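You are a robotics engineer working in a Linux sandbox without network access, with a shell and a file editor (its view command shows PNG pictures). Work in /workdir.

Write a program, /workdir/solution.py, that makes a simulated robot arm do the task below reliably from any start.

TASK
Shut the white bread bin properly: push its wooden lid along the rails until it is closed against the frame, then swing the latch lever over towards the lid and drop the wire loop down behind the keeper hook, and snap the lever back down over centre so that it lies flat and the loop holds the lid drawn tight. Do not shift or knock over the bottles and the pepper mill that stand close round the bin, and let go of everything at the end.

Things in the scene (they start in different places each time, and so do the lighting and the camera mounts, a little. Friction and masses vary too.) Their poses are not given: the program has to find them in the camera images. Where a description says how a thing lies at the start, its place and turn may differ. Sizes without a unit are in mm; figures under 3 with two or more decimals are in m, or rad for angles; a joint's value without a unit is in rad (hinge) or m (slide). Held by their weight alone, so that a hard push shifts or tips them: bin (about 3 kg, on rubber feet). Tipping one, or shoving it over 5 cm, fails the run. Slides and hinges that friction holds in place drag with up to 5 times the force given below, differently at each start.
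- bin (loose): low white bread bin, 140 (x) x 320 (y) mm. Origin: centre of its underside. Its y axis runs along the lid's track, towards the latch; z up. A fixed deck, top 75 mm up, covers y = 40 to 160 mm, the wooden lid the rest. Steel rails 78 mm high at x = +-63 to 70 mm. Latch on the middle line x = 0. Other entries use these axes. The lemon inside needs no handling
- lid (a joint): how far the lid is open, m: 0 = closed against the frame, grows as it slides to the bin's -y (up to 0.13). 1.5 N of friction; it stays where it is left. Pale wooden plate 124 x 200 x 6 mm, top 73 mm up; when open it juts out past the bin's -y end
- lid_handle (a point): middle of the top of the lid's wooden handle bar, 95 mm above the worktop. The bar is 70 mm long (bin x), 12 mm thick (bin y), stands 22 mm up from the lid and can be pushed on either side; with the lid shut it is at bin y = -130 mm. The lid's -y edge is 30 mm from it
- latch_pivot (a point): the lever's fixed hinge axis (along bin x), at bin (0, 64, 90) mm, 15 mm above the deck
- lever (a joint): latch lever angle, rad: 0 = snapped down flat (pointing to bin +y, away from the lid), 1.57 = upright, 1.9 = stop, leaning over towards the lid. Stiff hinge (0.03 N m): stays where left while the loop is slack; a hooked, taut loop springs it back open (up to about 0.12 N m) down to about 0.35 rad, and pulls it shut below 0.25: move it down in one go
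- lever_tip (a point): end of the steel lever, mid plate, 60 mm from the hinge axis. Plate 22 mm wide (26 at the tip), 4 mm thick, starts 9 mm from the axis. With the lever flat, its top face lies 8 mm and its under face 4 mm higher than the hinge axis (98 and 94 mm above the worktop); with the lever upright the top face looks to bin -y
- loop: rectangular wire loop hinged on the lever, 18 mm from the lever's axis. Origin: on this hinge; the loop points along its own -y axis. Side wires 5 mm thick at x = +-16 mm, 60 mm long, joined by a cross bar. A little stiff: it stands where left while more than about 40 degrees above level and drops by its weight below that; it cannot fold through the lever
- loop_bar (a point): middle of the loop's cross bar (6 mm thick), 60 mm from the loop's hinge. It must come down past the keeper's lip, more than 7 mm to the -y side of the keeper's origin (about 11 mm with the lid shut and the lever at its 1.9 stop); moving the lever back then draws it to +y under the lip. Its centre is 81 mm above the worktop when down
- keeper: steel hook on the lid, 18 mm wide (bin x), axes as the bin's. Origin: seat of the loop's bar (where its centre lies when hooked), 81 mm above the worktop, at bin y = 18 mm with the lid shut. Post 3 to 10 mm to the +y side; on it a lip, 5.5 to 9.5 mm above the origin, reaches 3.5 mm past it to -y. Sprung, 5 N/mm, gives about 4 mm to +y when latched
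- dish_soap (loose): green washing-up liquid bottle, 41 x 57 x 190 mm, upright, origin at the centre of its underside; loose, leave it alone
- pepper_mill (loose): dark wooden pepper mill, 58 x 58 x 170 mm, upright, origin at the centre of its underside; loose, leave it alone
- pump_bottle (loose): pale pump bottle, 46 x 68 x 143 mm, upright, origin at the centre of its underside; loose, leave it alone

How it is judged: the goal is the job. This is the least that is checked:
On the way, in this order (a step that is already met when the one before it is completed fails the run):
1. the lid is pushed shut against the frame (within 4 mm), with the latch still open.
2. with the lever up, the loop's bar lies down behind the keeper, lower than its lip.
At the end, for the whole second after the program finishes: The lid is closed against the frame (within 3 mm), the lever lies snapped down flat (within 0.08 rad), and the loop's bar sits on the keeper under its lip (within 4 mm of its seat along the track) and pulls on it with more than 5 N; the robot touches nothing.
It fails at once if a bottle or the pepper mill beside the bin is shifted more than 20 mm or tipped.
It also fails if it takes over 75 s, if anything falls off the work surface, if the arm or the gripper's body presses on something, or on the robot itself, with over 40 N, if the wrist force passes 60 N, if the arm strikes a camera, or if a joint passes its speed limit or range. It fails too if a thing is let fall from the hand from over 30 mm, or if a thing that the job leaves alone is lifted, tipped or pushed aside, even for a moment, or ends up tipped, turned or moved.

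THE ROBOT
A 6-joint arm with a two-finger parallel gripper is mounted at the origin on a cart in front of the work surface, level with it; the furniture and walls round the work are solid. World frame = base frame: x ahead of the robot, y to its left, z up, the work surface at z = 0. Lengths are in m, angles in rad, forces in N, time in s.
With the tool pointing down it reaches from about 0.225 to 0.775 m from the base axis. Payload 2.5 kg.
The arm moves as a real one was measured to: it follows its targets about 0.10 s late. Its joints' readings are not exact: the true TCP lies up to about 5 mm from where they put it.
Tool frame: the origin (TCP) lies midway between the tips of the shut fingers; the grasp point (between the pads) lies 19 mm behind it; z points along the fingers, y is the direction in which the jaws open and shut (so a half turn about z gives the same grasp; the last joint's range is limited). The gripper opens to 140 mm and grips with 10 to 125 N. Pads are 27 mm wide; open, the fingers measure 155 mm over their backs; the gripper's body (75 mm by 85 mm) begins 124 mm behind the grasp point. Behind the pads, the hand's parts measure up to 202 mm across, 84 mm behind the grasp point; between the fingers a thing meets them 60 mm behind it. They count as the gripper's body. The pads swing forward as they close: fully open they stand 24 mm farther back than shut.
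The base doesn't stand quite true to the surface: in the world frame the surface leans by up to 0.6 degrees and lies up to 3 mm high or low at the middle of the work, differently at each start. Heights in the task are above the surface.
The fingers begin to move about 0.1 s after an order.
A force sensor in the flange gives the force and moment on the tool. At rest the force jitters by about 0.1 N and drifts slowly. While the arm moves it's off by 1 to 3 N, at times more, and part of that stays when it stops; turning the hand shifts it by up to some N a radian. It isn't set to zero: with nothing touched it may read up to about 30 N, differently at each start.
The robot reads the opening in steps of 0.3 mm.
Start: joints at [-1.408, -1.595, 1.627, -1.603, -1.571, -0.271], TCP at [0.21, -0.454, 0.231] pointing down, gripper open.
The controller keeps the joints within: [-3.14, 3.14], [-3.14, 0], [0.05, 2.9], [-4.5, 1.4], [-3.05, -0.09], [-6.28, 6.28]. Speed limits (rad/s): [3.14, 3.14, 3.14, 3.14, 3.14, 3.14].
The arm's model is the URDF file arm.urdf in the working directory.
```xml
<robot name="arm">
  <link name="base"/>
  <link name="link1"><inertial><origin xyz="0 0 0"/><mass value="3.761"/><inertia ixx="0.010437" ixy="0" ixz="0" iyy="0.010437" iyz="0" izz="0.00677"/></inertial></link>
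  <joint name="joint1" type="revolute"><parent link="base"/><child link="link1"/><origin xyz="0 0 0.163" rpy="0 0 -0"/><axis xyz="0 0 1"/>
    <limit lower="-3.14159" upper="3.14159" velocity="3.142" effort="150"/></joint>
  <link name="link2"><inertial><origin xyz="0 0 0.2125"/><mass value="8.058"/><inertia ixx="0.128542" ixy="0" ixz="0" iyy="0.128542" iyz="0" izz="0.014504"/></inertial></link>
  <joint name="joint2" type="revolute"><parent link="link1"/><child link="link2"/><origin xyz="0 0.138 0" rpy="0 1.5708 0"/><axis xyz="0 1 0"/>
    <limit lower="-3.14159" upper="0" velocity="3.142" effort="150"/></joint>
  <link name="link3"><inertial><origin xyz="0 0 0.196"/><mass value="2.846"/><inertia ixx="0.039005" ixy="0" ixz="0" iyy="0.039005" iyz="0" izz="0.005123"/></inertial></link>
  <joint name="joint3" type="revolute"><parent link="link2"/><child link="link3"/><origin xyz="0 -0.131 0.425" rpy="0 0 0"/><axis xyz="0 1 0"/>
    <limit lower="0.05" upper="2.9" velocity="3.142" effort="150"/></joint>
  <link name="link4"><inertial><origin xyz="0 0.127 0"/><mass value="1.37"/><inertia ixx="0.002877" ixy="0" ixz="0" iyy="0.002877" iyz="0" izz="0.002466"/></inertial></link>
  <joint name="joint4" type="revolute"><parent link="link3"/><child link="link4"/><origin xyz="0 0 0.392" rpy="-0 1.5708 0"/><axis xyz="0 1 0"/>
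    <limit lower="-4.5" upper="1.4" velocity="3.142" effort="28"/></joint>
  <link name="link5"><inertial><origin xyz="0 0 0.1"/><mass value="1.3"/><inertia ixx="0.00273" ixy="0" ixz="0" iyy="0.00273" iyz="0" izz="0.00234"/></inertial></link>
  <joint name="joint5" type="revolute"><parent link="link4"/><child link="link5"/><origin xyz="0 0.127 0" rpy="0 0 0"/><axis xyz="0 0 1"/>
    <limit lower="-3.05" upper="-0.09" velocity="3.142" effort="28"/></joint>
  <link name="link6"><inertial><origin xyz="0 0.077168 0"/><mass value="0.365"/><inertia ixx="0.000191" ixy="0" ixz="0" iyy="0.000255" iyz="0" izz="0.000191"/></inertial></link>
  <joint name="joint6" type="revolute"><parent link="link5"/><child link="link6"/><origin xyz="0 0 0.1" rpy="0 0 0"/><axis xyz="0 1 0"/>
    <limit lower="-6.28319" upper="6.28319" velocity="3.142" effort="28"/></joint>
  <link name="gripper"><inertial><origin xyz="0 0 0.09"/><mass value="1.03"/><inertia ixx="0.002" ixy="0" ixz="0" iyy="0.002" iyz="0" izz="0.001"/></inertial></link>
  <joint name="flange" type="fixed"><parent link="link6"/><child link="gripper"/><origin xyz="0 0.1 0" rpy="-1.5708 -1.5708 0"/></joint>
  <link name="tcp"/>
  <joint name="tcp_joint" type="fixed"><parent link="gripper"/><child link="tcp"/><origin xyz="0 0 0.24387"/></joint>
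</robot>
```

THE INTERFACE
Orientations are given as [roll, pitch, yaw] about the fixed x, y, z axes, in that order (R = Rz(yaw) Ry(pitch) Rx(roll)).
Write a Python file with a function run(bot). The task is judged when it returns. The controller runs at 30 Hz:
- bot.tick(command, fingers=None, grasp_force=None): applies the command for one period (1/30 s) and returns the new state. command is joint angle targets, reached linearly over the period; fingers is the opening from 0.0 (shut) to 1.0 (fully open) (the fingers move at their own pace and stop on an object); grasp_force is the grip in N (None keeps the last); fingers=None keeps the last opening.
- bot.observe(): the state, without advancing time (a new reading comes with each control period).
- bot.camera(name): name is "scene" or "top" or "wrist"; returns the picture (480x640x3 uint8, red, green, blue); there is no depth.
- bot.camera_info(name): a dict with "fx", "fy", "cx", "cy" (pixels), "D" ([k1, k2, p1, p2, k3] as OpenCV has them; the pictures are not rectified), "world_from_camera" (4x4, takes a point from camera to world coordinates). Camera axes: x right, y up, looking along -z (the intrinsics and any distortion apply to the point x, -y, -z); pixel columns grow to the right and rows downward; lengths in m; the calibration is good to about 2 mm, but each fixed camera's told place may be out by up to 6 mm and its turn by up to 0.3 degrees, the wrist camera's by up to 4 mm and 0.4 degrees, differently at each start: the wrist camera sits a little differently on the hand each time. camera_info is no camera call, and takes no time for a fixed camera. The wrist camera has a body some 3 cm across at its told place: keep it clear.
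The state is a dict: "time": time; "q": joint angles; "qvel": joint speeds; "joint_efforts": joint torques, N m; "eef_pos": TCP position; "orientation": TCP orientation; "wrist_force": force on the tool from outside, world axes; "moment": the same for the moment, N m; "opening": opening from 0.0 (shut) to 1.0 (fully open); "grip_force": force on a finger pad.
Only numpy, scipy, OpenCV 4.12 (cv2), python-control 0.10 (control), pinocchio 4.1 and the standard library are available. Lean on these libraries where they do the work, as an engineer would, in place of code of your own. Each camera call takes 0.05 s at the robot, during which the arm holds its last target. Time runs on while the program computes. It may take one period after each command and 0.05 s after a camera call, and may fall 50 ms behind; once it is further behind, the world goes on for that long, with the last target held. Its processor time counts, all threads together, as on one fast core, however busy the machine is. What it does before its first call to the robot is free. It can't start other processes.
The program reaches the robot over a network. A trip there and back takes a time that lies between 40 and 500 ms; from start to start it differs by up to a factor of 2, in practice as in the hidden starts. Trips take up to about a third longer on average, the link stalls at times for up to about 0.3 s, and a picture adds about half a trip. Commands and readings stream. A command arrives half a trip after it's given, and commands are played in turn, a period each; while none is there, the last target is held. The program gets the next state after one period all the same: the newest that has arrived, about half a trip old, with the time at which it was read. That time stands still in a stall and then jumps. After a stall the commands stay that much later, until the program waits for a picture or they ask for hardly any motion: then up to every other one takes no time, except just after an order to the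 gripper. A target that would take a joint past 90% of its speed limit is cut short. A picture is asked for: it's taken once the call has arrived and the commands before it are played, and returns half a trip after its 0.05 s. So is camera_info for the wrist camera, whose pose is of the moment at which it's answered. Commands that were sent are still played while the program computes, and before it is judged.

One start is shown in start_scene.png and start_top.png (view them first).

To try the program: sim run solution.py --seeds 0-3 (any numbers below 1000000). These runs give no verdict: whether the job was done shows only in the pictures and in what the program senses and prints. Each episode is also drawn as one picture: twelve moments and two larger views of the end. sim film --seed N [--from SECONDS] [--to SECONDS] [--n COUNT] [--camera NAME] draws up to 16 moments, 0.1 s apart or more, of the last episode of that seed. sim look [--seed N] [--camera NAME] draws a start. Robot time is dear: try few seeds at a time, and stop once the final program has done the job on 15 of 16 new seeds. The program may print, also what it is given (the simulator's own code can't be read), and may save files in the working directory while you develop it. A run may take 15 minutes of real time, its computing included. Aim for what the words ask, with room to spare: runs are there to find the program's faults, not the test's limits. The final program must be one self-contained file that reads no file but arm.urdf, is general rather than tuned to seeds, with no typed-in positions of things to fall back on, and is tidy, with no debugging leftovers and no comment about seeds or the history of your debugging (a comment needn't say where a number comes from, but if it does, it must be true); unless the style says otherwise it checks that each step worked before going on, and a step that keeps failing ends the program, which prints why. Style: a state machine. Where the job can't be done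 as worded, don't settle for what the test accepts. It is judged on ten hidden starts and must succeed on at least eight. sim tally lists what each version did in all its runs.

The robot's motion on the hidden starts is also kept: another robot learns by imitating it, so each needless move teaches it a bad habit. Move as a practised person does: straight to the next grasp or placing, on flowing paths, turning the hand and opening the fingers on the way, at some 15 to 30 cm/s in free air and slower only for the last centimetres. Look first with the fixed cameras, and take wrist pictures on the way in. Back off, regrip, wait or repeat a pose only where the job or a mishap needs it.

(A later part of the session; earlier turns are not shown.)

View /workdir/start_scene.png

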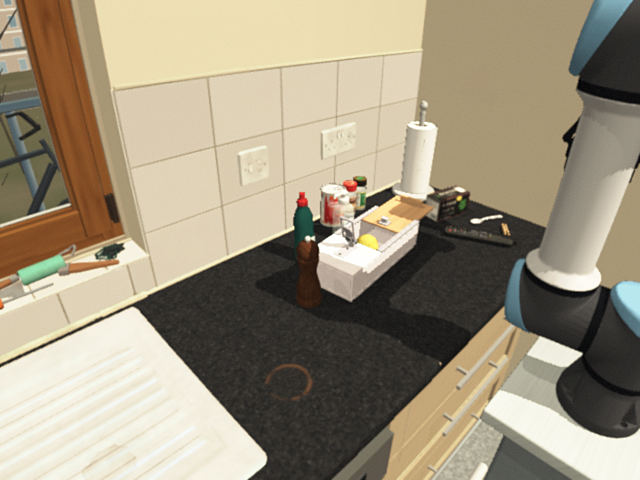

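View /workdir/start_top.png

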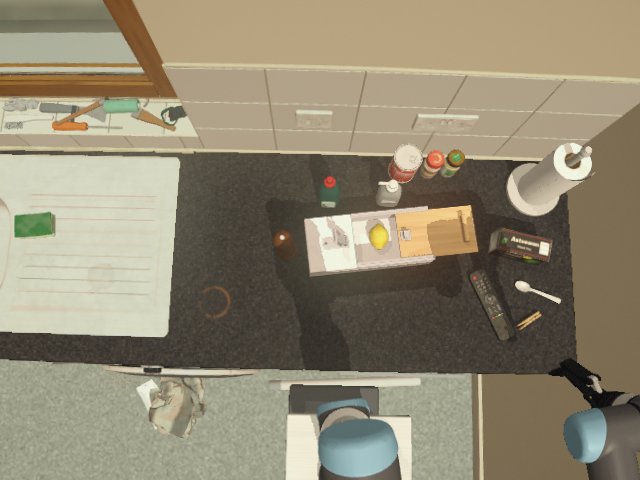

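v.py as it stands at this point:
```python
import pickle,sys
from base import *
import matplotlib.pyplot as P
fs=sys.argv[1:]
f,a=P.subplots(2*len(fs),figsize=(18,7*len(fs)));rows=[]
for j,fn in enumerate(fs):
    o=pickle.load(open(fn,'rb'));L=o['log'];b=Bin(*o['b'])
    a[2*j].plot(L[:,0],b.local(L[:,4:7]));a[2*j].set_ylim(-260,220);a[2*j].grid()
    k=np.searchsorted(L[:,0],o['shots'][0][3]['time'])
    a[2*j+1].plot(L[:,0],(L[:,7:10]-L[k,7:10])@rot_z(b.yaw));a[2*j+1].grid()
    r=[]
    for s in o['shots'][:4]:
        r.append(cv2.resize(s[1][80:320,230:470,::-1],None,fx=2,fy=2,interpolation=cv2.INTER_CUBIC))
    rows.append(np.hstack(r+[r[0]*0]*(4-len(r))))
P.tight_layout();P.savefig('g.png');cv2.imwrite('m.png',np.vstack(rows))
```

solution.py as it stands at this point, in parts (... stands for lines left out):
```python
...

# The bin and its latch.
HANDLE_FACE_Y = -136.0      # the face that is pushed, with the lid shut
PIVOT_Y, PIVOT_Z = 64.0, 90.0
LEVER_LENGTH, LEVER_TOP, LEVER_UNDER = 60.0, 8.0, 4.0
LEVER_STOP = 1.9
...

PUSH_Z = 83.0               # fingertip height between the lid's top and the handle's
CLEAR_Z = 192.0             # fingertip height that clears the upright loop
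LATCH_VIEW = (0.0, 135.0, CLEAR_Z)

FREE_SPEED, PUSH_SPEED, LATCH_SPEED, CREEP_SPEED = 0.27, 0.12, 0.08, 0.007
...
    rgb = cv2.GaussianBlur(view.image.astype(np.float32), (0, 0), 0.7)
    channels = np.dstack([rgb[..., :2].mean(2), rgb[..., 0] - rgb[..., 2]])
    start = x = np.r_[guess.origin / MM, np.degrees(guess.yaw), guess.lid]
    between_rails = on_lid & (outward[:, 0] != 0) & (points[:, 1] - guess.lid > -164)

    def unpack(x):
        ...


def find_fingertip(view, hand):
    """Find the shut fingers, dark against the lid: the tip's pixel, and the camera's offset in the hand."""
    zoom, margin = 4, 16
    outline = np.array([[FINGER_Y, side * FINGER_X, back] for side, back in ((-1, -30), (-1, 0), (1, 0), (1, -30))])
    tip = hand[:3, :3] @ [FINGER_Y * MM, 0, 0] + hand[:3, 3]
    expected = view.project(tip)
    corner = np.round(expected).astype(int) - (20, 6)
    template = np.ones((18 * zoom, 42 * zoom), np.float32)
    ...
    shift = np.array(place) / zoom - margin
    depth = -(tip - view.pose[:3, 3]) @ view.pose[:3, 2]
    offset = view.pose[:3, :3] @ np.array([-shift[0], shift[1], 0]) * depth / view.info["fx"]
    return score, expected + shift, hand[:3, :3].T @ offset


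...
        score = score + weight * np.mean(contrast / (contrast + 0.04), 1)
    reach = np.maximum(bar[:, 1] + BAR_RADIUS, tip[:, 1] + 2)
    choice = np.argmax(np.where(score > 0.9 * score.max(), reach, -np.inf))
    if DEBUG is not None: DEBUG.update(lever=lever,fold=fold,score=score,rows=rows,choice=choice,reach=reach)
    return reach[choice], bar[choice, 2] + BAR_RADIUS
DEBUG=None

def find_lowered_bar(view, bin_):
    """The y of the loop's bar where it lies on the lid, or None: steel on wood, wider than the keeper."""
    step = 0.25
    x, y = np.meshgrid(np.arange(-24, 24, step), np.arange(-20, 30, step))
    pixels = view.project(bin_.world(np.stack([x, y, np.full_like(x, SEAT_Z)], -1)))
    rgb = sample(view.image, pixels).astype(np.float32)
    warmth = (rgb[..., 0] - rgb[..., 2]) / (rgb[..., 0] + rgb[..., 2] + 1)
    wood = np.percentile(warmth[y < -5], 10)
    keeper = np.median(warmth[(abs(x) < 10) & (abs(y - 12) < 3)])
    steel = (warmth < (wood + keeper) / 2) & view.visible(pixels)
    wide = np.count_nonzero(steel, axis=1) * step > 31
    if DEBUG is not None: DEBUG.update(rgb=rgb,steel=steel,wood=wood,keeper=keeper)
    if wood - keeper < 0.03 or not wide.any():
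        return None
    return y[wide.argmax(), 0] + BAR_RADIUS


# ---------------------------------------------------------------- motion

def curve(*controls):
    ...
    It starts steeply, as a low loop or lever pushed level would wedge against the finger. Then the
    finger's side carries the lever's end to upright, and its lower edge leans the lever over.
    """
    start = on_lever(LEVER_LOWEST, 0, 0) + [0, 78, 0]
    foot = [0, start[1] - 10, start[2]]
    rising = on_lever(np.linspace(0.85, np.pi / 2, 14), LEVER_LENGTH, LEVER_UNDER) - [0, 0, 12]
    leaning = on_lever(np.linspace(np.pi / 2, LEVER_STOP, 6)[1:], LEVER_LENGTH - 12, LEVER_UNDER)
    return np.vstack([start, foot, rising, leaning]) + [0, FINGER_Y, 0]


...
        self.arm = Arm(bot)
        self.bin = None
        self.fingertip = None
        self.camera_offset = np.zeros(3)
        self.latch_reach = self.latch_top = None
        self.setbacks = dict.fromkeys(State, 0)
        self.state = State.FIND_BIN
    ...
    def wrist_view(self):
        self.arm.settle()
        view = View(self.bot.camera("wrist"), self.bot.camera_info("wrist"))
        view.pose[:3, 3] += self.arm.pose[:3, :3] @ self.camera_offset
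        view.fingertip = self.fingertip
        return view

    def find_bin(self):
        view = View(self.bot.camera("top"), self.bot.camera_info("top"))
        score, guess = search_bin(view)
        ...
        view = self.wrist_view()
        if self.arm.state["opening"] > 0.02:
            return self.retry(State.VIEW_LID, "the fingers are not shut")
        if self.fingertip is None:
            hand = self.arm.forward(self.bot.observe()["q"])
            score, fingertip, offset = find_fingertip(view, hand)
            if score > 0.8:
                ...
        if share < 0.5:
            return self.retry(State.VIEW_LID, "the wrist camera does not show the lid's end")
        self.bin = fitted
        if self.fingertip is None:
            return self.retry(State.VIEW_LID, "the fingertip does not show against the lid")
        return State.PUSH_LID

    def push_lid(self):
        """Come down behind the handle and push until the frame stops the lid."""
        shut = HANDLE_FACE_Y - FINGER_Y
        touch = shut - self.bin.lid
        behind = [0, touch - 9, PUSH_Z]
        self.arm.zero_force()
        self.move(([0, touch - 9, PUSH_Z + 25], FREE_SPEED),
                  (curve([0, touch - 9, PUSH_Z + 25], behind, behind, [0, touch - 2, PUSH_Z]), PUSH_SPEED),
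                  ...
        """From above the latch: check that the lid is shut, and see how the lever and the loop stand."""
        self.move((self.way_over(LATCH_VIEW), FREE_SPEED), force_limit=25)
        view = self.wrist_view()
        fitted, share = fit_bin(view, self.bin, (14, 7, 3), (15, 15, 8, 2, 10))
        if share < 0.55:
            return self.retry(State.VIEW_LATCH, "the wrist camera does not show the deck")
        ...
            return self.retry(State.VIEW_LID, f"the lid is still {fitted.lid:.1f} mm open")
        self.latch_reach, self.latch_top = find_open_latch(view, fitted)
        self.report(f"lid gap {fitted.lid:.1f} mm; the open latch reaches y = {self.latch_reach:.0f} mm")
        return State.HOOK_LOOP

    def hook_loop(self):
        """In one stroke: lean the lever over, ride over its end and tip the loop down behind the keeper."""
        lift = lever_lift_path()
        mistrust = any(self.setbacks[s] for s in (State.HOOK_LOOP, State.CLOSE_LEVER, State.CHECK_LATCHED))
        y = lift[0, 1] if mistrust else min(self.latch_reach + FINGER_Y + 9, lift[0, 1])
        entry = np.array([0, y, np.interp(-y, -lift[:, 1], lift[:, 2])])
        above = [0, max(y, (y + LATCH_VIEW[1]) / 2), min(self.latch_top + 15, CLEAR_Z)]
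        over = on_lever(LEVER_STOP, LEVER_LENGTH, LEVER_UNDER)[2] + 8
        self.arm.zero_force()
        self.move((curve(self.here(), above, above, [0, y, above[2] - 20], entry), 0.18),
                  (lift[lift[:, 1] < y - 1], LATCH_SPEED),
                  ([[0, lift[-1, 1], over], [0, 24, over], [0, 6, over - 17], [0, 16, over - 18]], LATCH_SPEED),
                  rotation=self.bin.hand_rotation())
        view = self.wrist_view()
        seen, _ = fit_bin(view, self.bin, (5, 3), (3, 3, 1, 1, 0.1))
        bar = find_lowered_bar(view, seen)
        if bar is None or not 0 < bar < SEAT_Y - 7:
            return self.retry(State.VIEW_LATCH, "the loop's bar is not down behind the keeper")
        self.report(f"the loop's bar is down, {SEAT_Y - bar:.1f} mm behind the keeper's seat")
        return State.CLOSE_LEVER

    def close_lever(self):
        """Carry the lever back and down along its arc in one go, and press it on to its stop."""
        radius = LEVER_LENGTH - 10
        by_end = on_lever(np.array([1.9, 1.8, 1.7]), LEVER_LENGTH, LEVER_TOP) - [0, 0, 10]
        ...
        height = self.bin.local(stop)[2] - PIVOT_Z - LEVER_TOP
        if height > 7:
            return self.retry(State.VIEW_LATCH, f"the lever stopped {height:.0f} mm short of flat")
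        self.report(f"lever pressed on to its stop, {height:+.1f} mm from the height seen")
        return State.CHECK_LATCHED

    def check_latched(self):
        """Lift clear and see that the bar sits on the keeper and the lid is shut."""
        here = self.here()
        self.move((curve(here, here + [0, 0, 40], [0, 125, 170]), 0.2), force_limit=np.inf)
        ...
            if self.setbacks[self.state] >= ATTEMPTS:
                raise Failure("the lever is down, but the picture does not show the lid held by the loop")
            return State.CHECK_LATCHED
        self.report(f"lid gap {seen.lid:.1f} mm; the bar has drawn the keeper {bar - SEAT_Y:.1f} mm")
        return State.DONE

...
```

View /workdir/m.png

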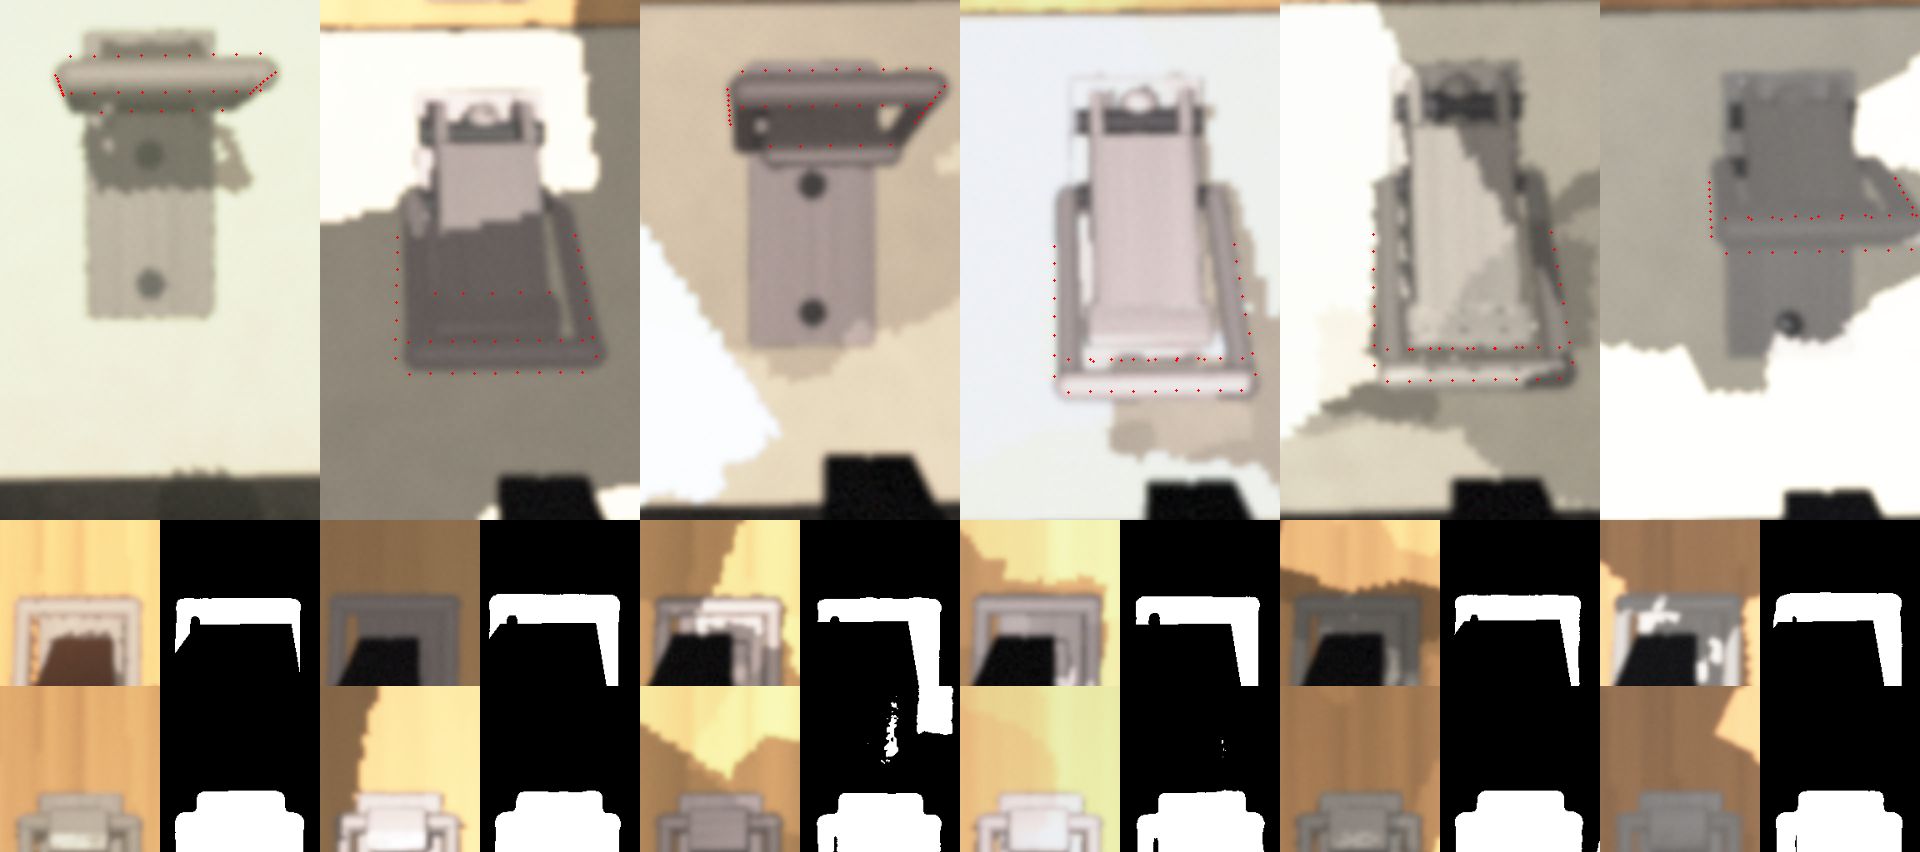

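```bash
cd /workdir; python3 - <<'E'
s=open('solution.py').read()
def rep(a,b):
    global s
    assert s.count(a)==1,a
    s=s.replace(a,b)
rep('''    if DEBUG is not None: DEBUG.update(lever=lever,fold=fold,score=score,rows=rows,choice=choice,reach=reach)
''','')
rep('''DEBUG=None
''','\n')
a=s.index('def find_lowered_bar');b=s.index('# ---------------------------------------------------------------- motion')
s=s[:a]+'''def find_lowered_bar(view, bin_):
    """The y of the loop's bar where it lies on the lid, or None: steel on wood, wider than the keeper."""
    step = 0.25
    x, y = np.meshgrid(np.arange(-68, 68, step), np.arange(-20, 30, step))
    pixels = view.project(bin_.world(np.stack([x, y, np.full_like(x, SEAT_Z)], -1)))
    rgb = sample(view.image, pixels).astype(np.float32)
    warmth = (rgb[..., 0] - rgb[..., 2]) / (rgb[..., 0] + rgb[..., 2] + 1)
    middle = abs(x) < 24
    wood = np.percentile(warmth[middle & (y < -5)], 10)
    rails = np.median(warmth[abs(x) > 64])
    steel = (warmth < (wood + rails) / 2) & middle & view.visible(pixels)
    wide = np.count_nonzero(steel, axis=1) * step > 31
    if wood - rails < 0.03 or not wide.any():
        return None
    return y[wide.argmax(), 0] + BAR_RADIUS


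'''+s[b:]
rep('''    between_rails = on_lid''','''    if guess.local(view.pose[:3, 3])[1] < -160 - guess.lid:
        points[on_lid & (outward[:, 1] < 0), 2] -= LID_THICKNESS    # the lid's end face shows
    between_rails = on_lid''')
rep('''PIVOT_Y, PIVOT_Z =''','''LID_THICKNESS = 6.0
PIVOT_Y, PIVOT_Z =''')
rep('''    """Find the shut fingers, dark against the lid: the tip's pixel, and the camera's offset in the hand."""''',
'''    """Find the shut fingers, dark against the lid.

    Returns the match's score, the tip's pixel, and the shift of the camera that puts the tip there.
    """''')
rep('''    tip = hand[:3, :3] @ [FINGER_Y * MM, 0, 0] + hand[:3, 3]
''','''    tip = hand[:3, :3] @ [FINGER_Y * MM, 0, 0] + hand[:3, 3]
''')
rep('''    return score, expected + shift, hand[:3, :3].T @ offset''','''    return score, expected + shift, offset''')
rep('''    start = on_lever(LEVER_LOWEST, 0, 0) + [0, 78, 0]
    foot = [0, start[1] - 10, start[2]]
''','''    reach = on_lever(LEVER_LOWEST, LOOP_HINGE[0] + LOOP_LENGTH, LOOP_HINGE[1])[1] + BAR_RADIUS
    run_up = [[0, reach + ENTRY_GAP, PIVOT_Z], [0, reach, PIVOT_Z]]
''')
rep("np.vstack([start, foot, rising, leaning])","np.vstack([run_up, rising, leaning])")
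rep("self.latch_reach + FINGER_Y + 9","self.latch_reach + FINGER_Y + ENTRY_GAP")
rep('''LATCH_VIEW = (''','''ENTRY_GAP = 9.0             # between the finger and what it comes down beside
LATCH_VIEW = (''')
s=s.replace("touch - 9,","touch - ENTRY_GAP,")
rep('''        behind = [0, touch - ENTRY_GAP, PUSH_Z]
''','''        above, behind = [0, touch - ENTRY_GAP, PUSH_Z + 25], [0, touch - ENTRY_GAP, PUSH_Z]
''')
rep('''        self.move(([0, touch - ENTRY_GAP, PUSH_Z + 25], FREE_SPEED),
                  (curve([0, touch - ENTRY_GAP, PUSH_Z + 25], behind''','''        self.move((above, FREE_SPEED),
                  (curve(above, behind''')
rep("        self.camera_offset = np.zeros(3)\n","        self.camera_correction = np.eye(4)      # of the wrist camera's told pose, in the hand's frame\n")
rep('''        view.pose[:3, 3] += self.arm.pose[:3, :3] @ self.camera_offset
        view.fingertip = self.fingertip
        return view
''','''        self.correct(view)
        return view

    def correct(self, view):
        hand = self.arm.pose
        view.pose = hand @ self.camera_correction @ np.linalg.inv(hand) @ view.pose
        view.fingertip = self.fingertip

    def calibrate_camera(self, view):
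        """Correct the wrist camera's place by the fingertip, and its roll by the bin's known direction."""
        hand = self.arm.forward(self.bot.observe()["q"])
        score, fingertip, offset = find_fingertip(view, hand)
        if score < 0.8:
            return False
        view.fingertip = self.fingertip = fingertip
        seen, share = fit_bin(view, self.bin, (24, 8, 3), (15, 15, 1.5, 2, 0.1))
        roll = np.clip(seen.yaw - self.bin.yaw, -0.03, 0.03) if share > 0.5 else 0.0
        turn = Rotation.from_euler("z", roll).as_matrix()
        tip = np.array([FINGER_Y * MM, 0, 0])
        self.camera_correction = transform(turn, turn @ (hand[:3, :3].T @ offset - tip) + tip)
        self.correct(view)
        return True
''')
a=s.index("        if self.fingertip is None:\n            hand");b=s.index("        return State.PUSH_LID")
s=s[:a]+'''        if self.fingertip is None and not self.calibrate_camera(view):
            self.bin = self.locate(view, (24, 8, 3), (15, 15, 1.5, 0.1)) or self.bin
            return self.retry(State.VIEW_LID, "the fingertip does not show against the lid")
        seen = self.locate(view, (20, 8, 3), (15, 15, 1.5, 0.1))
        if seen is None:
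            return self.retry(State.VIEW_LID, "the wrist camera does not show the lid's end")
        self.bin = seen
'''+s[b:]
rep('''    def find_bin(self):''','''    def locate(self, view, reaches, spread):
        """The bin as a wrist picture shows it, or None. `spread` is the doubt in x, y, z and lid."""
        seen, share = fit_bin(view, self.bin, reaches, np.insert(np.array(spread, float), 3, 1.0))
        return seen if share > 0.5 else None

    def find_bin(self):''')
a=s.index("        fitted, share = fit_bin(view, self.bin, (14, 7, 3)");b=s.index("        return State.HOOK_LOOP")
s=s[:a]+'''        seen = self.locate(view, (14, 7, 3), (15, 15, 8, 10))
        if seen is None:
            return self.retry(State.VIEW_LATCH, "the wrist camera does not show the deck")
        if seen.lid > LID_TOLERANCE:
            self.bin = seen
            return self.retry(State.VIEW_LID, f"the lid is still {seen.lid:.1f} mm open")
        # The lid's edge places the latch better than the deck's glaring far edge does.
        self.bin = Bin(seen.world([0, -max(seen.lid, -1.0), 0]), seen.yaw, 0.0)
        self.latch_reach, self.latch_top = find_open_latch(view, self.bin)
        self.report(f"lid gap {seen.lid:.1f} mm; the open latch reaches y = {self.latch_reach:.0f} mm")
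'''+s[b:]
rep('''                  ([[0, lift[-1, 1], over], [0, 24, over], [0, 6, over - 17], [0, 16, over - 18]], LATCH_SPEED),
                  rotation=self.bin.hand_rotation())''','''                  (tip_loop, LATCH_SPEED))''')
rep('''        over = on_lever(LEVER_STOP, LEVER_LENGTH, LEVER_UNDER)[2] + 8
''','''        # Up over the lever's end, then down the way the bar goes, ending ready to push the lever back.
        lever_end = on_lever(LEVER_STOP, LEVER_LENGTH, LEVER_TOP)
        tip_loop = np.vstack([[0, lift[-1, 1], lever_end[2] + 10],
                              lever_end + [[0, -13, 10], [0, -32, -8], [0, -22, -9]]])
''')
rep('''        seen, _ = fit_bin(view, self.bin, (5, 3), (3, 3, 1, 1, 0.1))
        bar = find_lowered_bar(view, seen)
        if bar is None or not 0 < bar < SEAT_Y - 7:''','''        bar = find_lowered_bar(view, self.locate(view, (5, 3), (3, 3, 1, 0.1)) or self.bin)
        if bar is None or not 0 < bar < SEAT_Y - 8:''')
rep('''mm from the height seen")
''','''mm from the height seen")
        here = self.here()
        self.move((curve(here, here + [0, 0, 40], END_VIEW), 0.2), force_limit=np.inf)
''')
rep('''CLEAR_Z)

FREE''','''CLEAR_Z)
END_VIEW = (0.0, 125.0, 170.0)

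FREE''')
a=s.index('        """Lift clear and see');b=s.index('''        self.report(f"lid gap {seen.lid:.1f} mm; the bar''')
s=s[:a]+'''        """See that the bar sits on the keeper and that the lid is shut."""
        view = self.wrist_view()
        seen = self.locate(view, (6, 3), (5, 5, 2, 10))
        bar = None if seen is None else find_lowered_bar(view, seen)
        if bar is None or not SEAT_Y + 1 < bar < SEAT_Y + 8 or seen.lid > LID_TOLERANCE:
            return self.retry(State.CHECK_LATCHED, "the picture does not show the lid held shut by the loop")
'''+s[b:]
rep("and press it on to its stop.","press it on to its stop and lift clear.")
open('solution.py','w').write(s)
E
cat > dev.py <<'E'
import pickle,os
src=open('/workdir/solution.py').read()
exec(src)
_run=run
class Rec:
    def __init__(s,b): s.b=b;s.log=[];s.shots=[]
    def __getattr__(s,n): return getattr(s.b,n)
    def tick(s,q,**k):
        t=s.b.tick(q,**k); s.log.append(np.r_[t['time'],JOB.arm.position,t['eef_pos'],t['wrist_force']]); return t
    def camera(s,n):
        im=s.b.camera(n)
        if n=='wrist': s.shots.append((n,im,None,s.b.observe()))
        return im
_init=Job.__init__
def _i(self,bot):
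    global JOB; JOB=self; _init(self,bot)
Job.__init__=_i
def run(bot):
    r=Rec(bot)
    try: _run(r)
    finally:
        b=JOB.bin; print('roll',np.degrees(np.arcsin(JOB.camera_correction[1,0])),JOB.camera_correction[:3,3]*1e3,JOB.fingertip)
        pickle.dump(dict(shots=r.shots,log=np.array(r.log),b=(b.origin,b.yaw,b.lid)),open('d/r_%d.pkl'%len(os.listdir('d')),'wb'))
E
for s in 7 8 9; do sim run dev.py --seeds $s ; done; python3 v.py d/r_*.pkl
```

View /workdir/m.png

View /workdir/g.png

```text
seed 7: ran (15.8 s, 0.29 s of it while the program computed)
  peaks (forces smoothed over 0.04 s; joint_speed as a share of its limit): {'wrist_N': 11.35, 'joint_speed': 0.33}
  printed:
      0.0 s FIND_BIN: bin at (0.626, 0.160) m, turned -0.25 rad, lid open 94 mm
      5.6 s PUSH_LID: lid dragged 4.0 N and stopped -0.5 mm from the place seen
      7.4 s VIEW_LATCH: lid gap 0.7 mm; the open latch reaches y = 118 mm
     11.1 s HOOK_LOOP: the loop's bar is down, 11.0 mm behind the keeper's seat
     13.4 s CLOSE_LEVER: lever pressed on to its stop, +0.8 mm from the height seen
     14.2 s CHECK_LATCHED: lid gap 0.8 mm; the bar has drawn the keeper 3.2 mm
     14.2 s DONE: the bin is shut and latched
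    roll 0.974161636633199 [3.61967838 0.47201866 0.78108661] [348.37918029 249.85249503]
seed 7 drawn, picture: /workdir/pics/film_16_7.png
1 run
seed 8: ran (15.47 s, 0.27 s of it while the program computed)
  peaks (forces smoothed over 0.04 s; joint_speed as a share of its limit): {'wrist_N': 16.78, 'joint_speed': 0.23}
  printed:
      0.0 s FIND_BIN: bin at (0.477, 0.112) m, turned 0.26 rad, lid open 61 mm
      5.4 s PUSH_LID: lid dragged 8.3 N and stopped +0.7 mm from the place seen
      7.3 s VIEW_LATCH: lid gap 0.7 mm; the open latch reaches y = 107 mm
     10.6 s HOOK_LOOP: the loop's bar is down, 10.5 mm behind the keeper's seat
     13.1 s CLOSE_LEVER: lever pressed on to its stop, -0.3 mm from the height seen
     13.9 s CHECK_LATCHED: lid gap 0.4 mm; the bar has drawn the keeper 4.0 mm
     13.9 s DONE: the bin is shut and latched
    roll 0.5385272290937865 [4.56898733 0.71611377 0.98498659] [348.12415214 251.35767631]
seed 8 drawn, picture: /workdir/pics/film_17_8.png
1 run
seed 9: ran (15.62 s, 0.28 s of it while the program computed)
  peaks (forces smoothed over 0.04 s; joint_speed as a share of its limit): {'wrist_N': 14.14, 'joint_speed': 0.21}
  printed:
      0.0 s FIND_BIN: bin at (0.598, 0.070) m, turned 0.25 rad, lid open 105 mm
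      6.0 s PUSH_LID: lid dragged 6.9 N and stopped +1.6 mm from the place seen
      7.9 s VIEW_LATCH: lid gap -0.1 mm; the open latch reaches y = 82 mm
     10.7 s HOOK_LOOP: the loop's bar is down, 9.2 mm behind the keeper's seat
     13.3 s CLOSE_LEVER: lever pressed on to its stop, -0.5 mm from the height seen
     14.1 s CHECK_LATCHED: lid gap -0.1 mm; the bar has drawn the keeper 4.5 mm
     14.1 s DONE: the bin is shut and latched
    roll 0.7103433548673497 [ 2.70692292 -2.39727921  0.57992101] [352.87422586 248.35543814]
seed 9 drawn, picture: /workdir/pics/film_18_9.png
1 run
```

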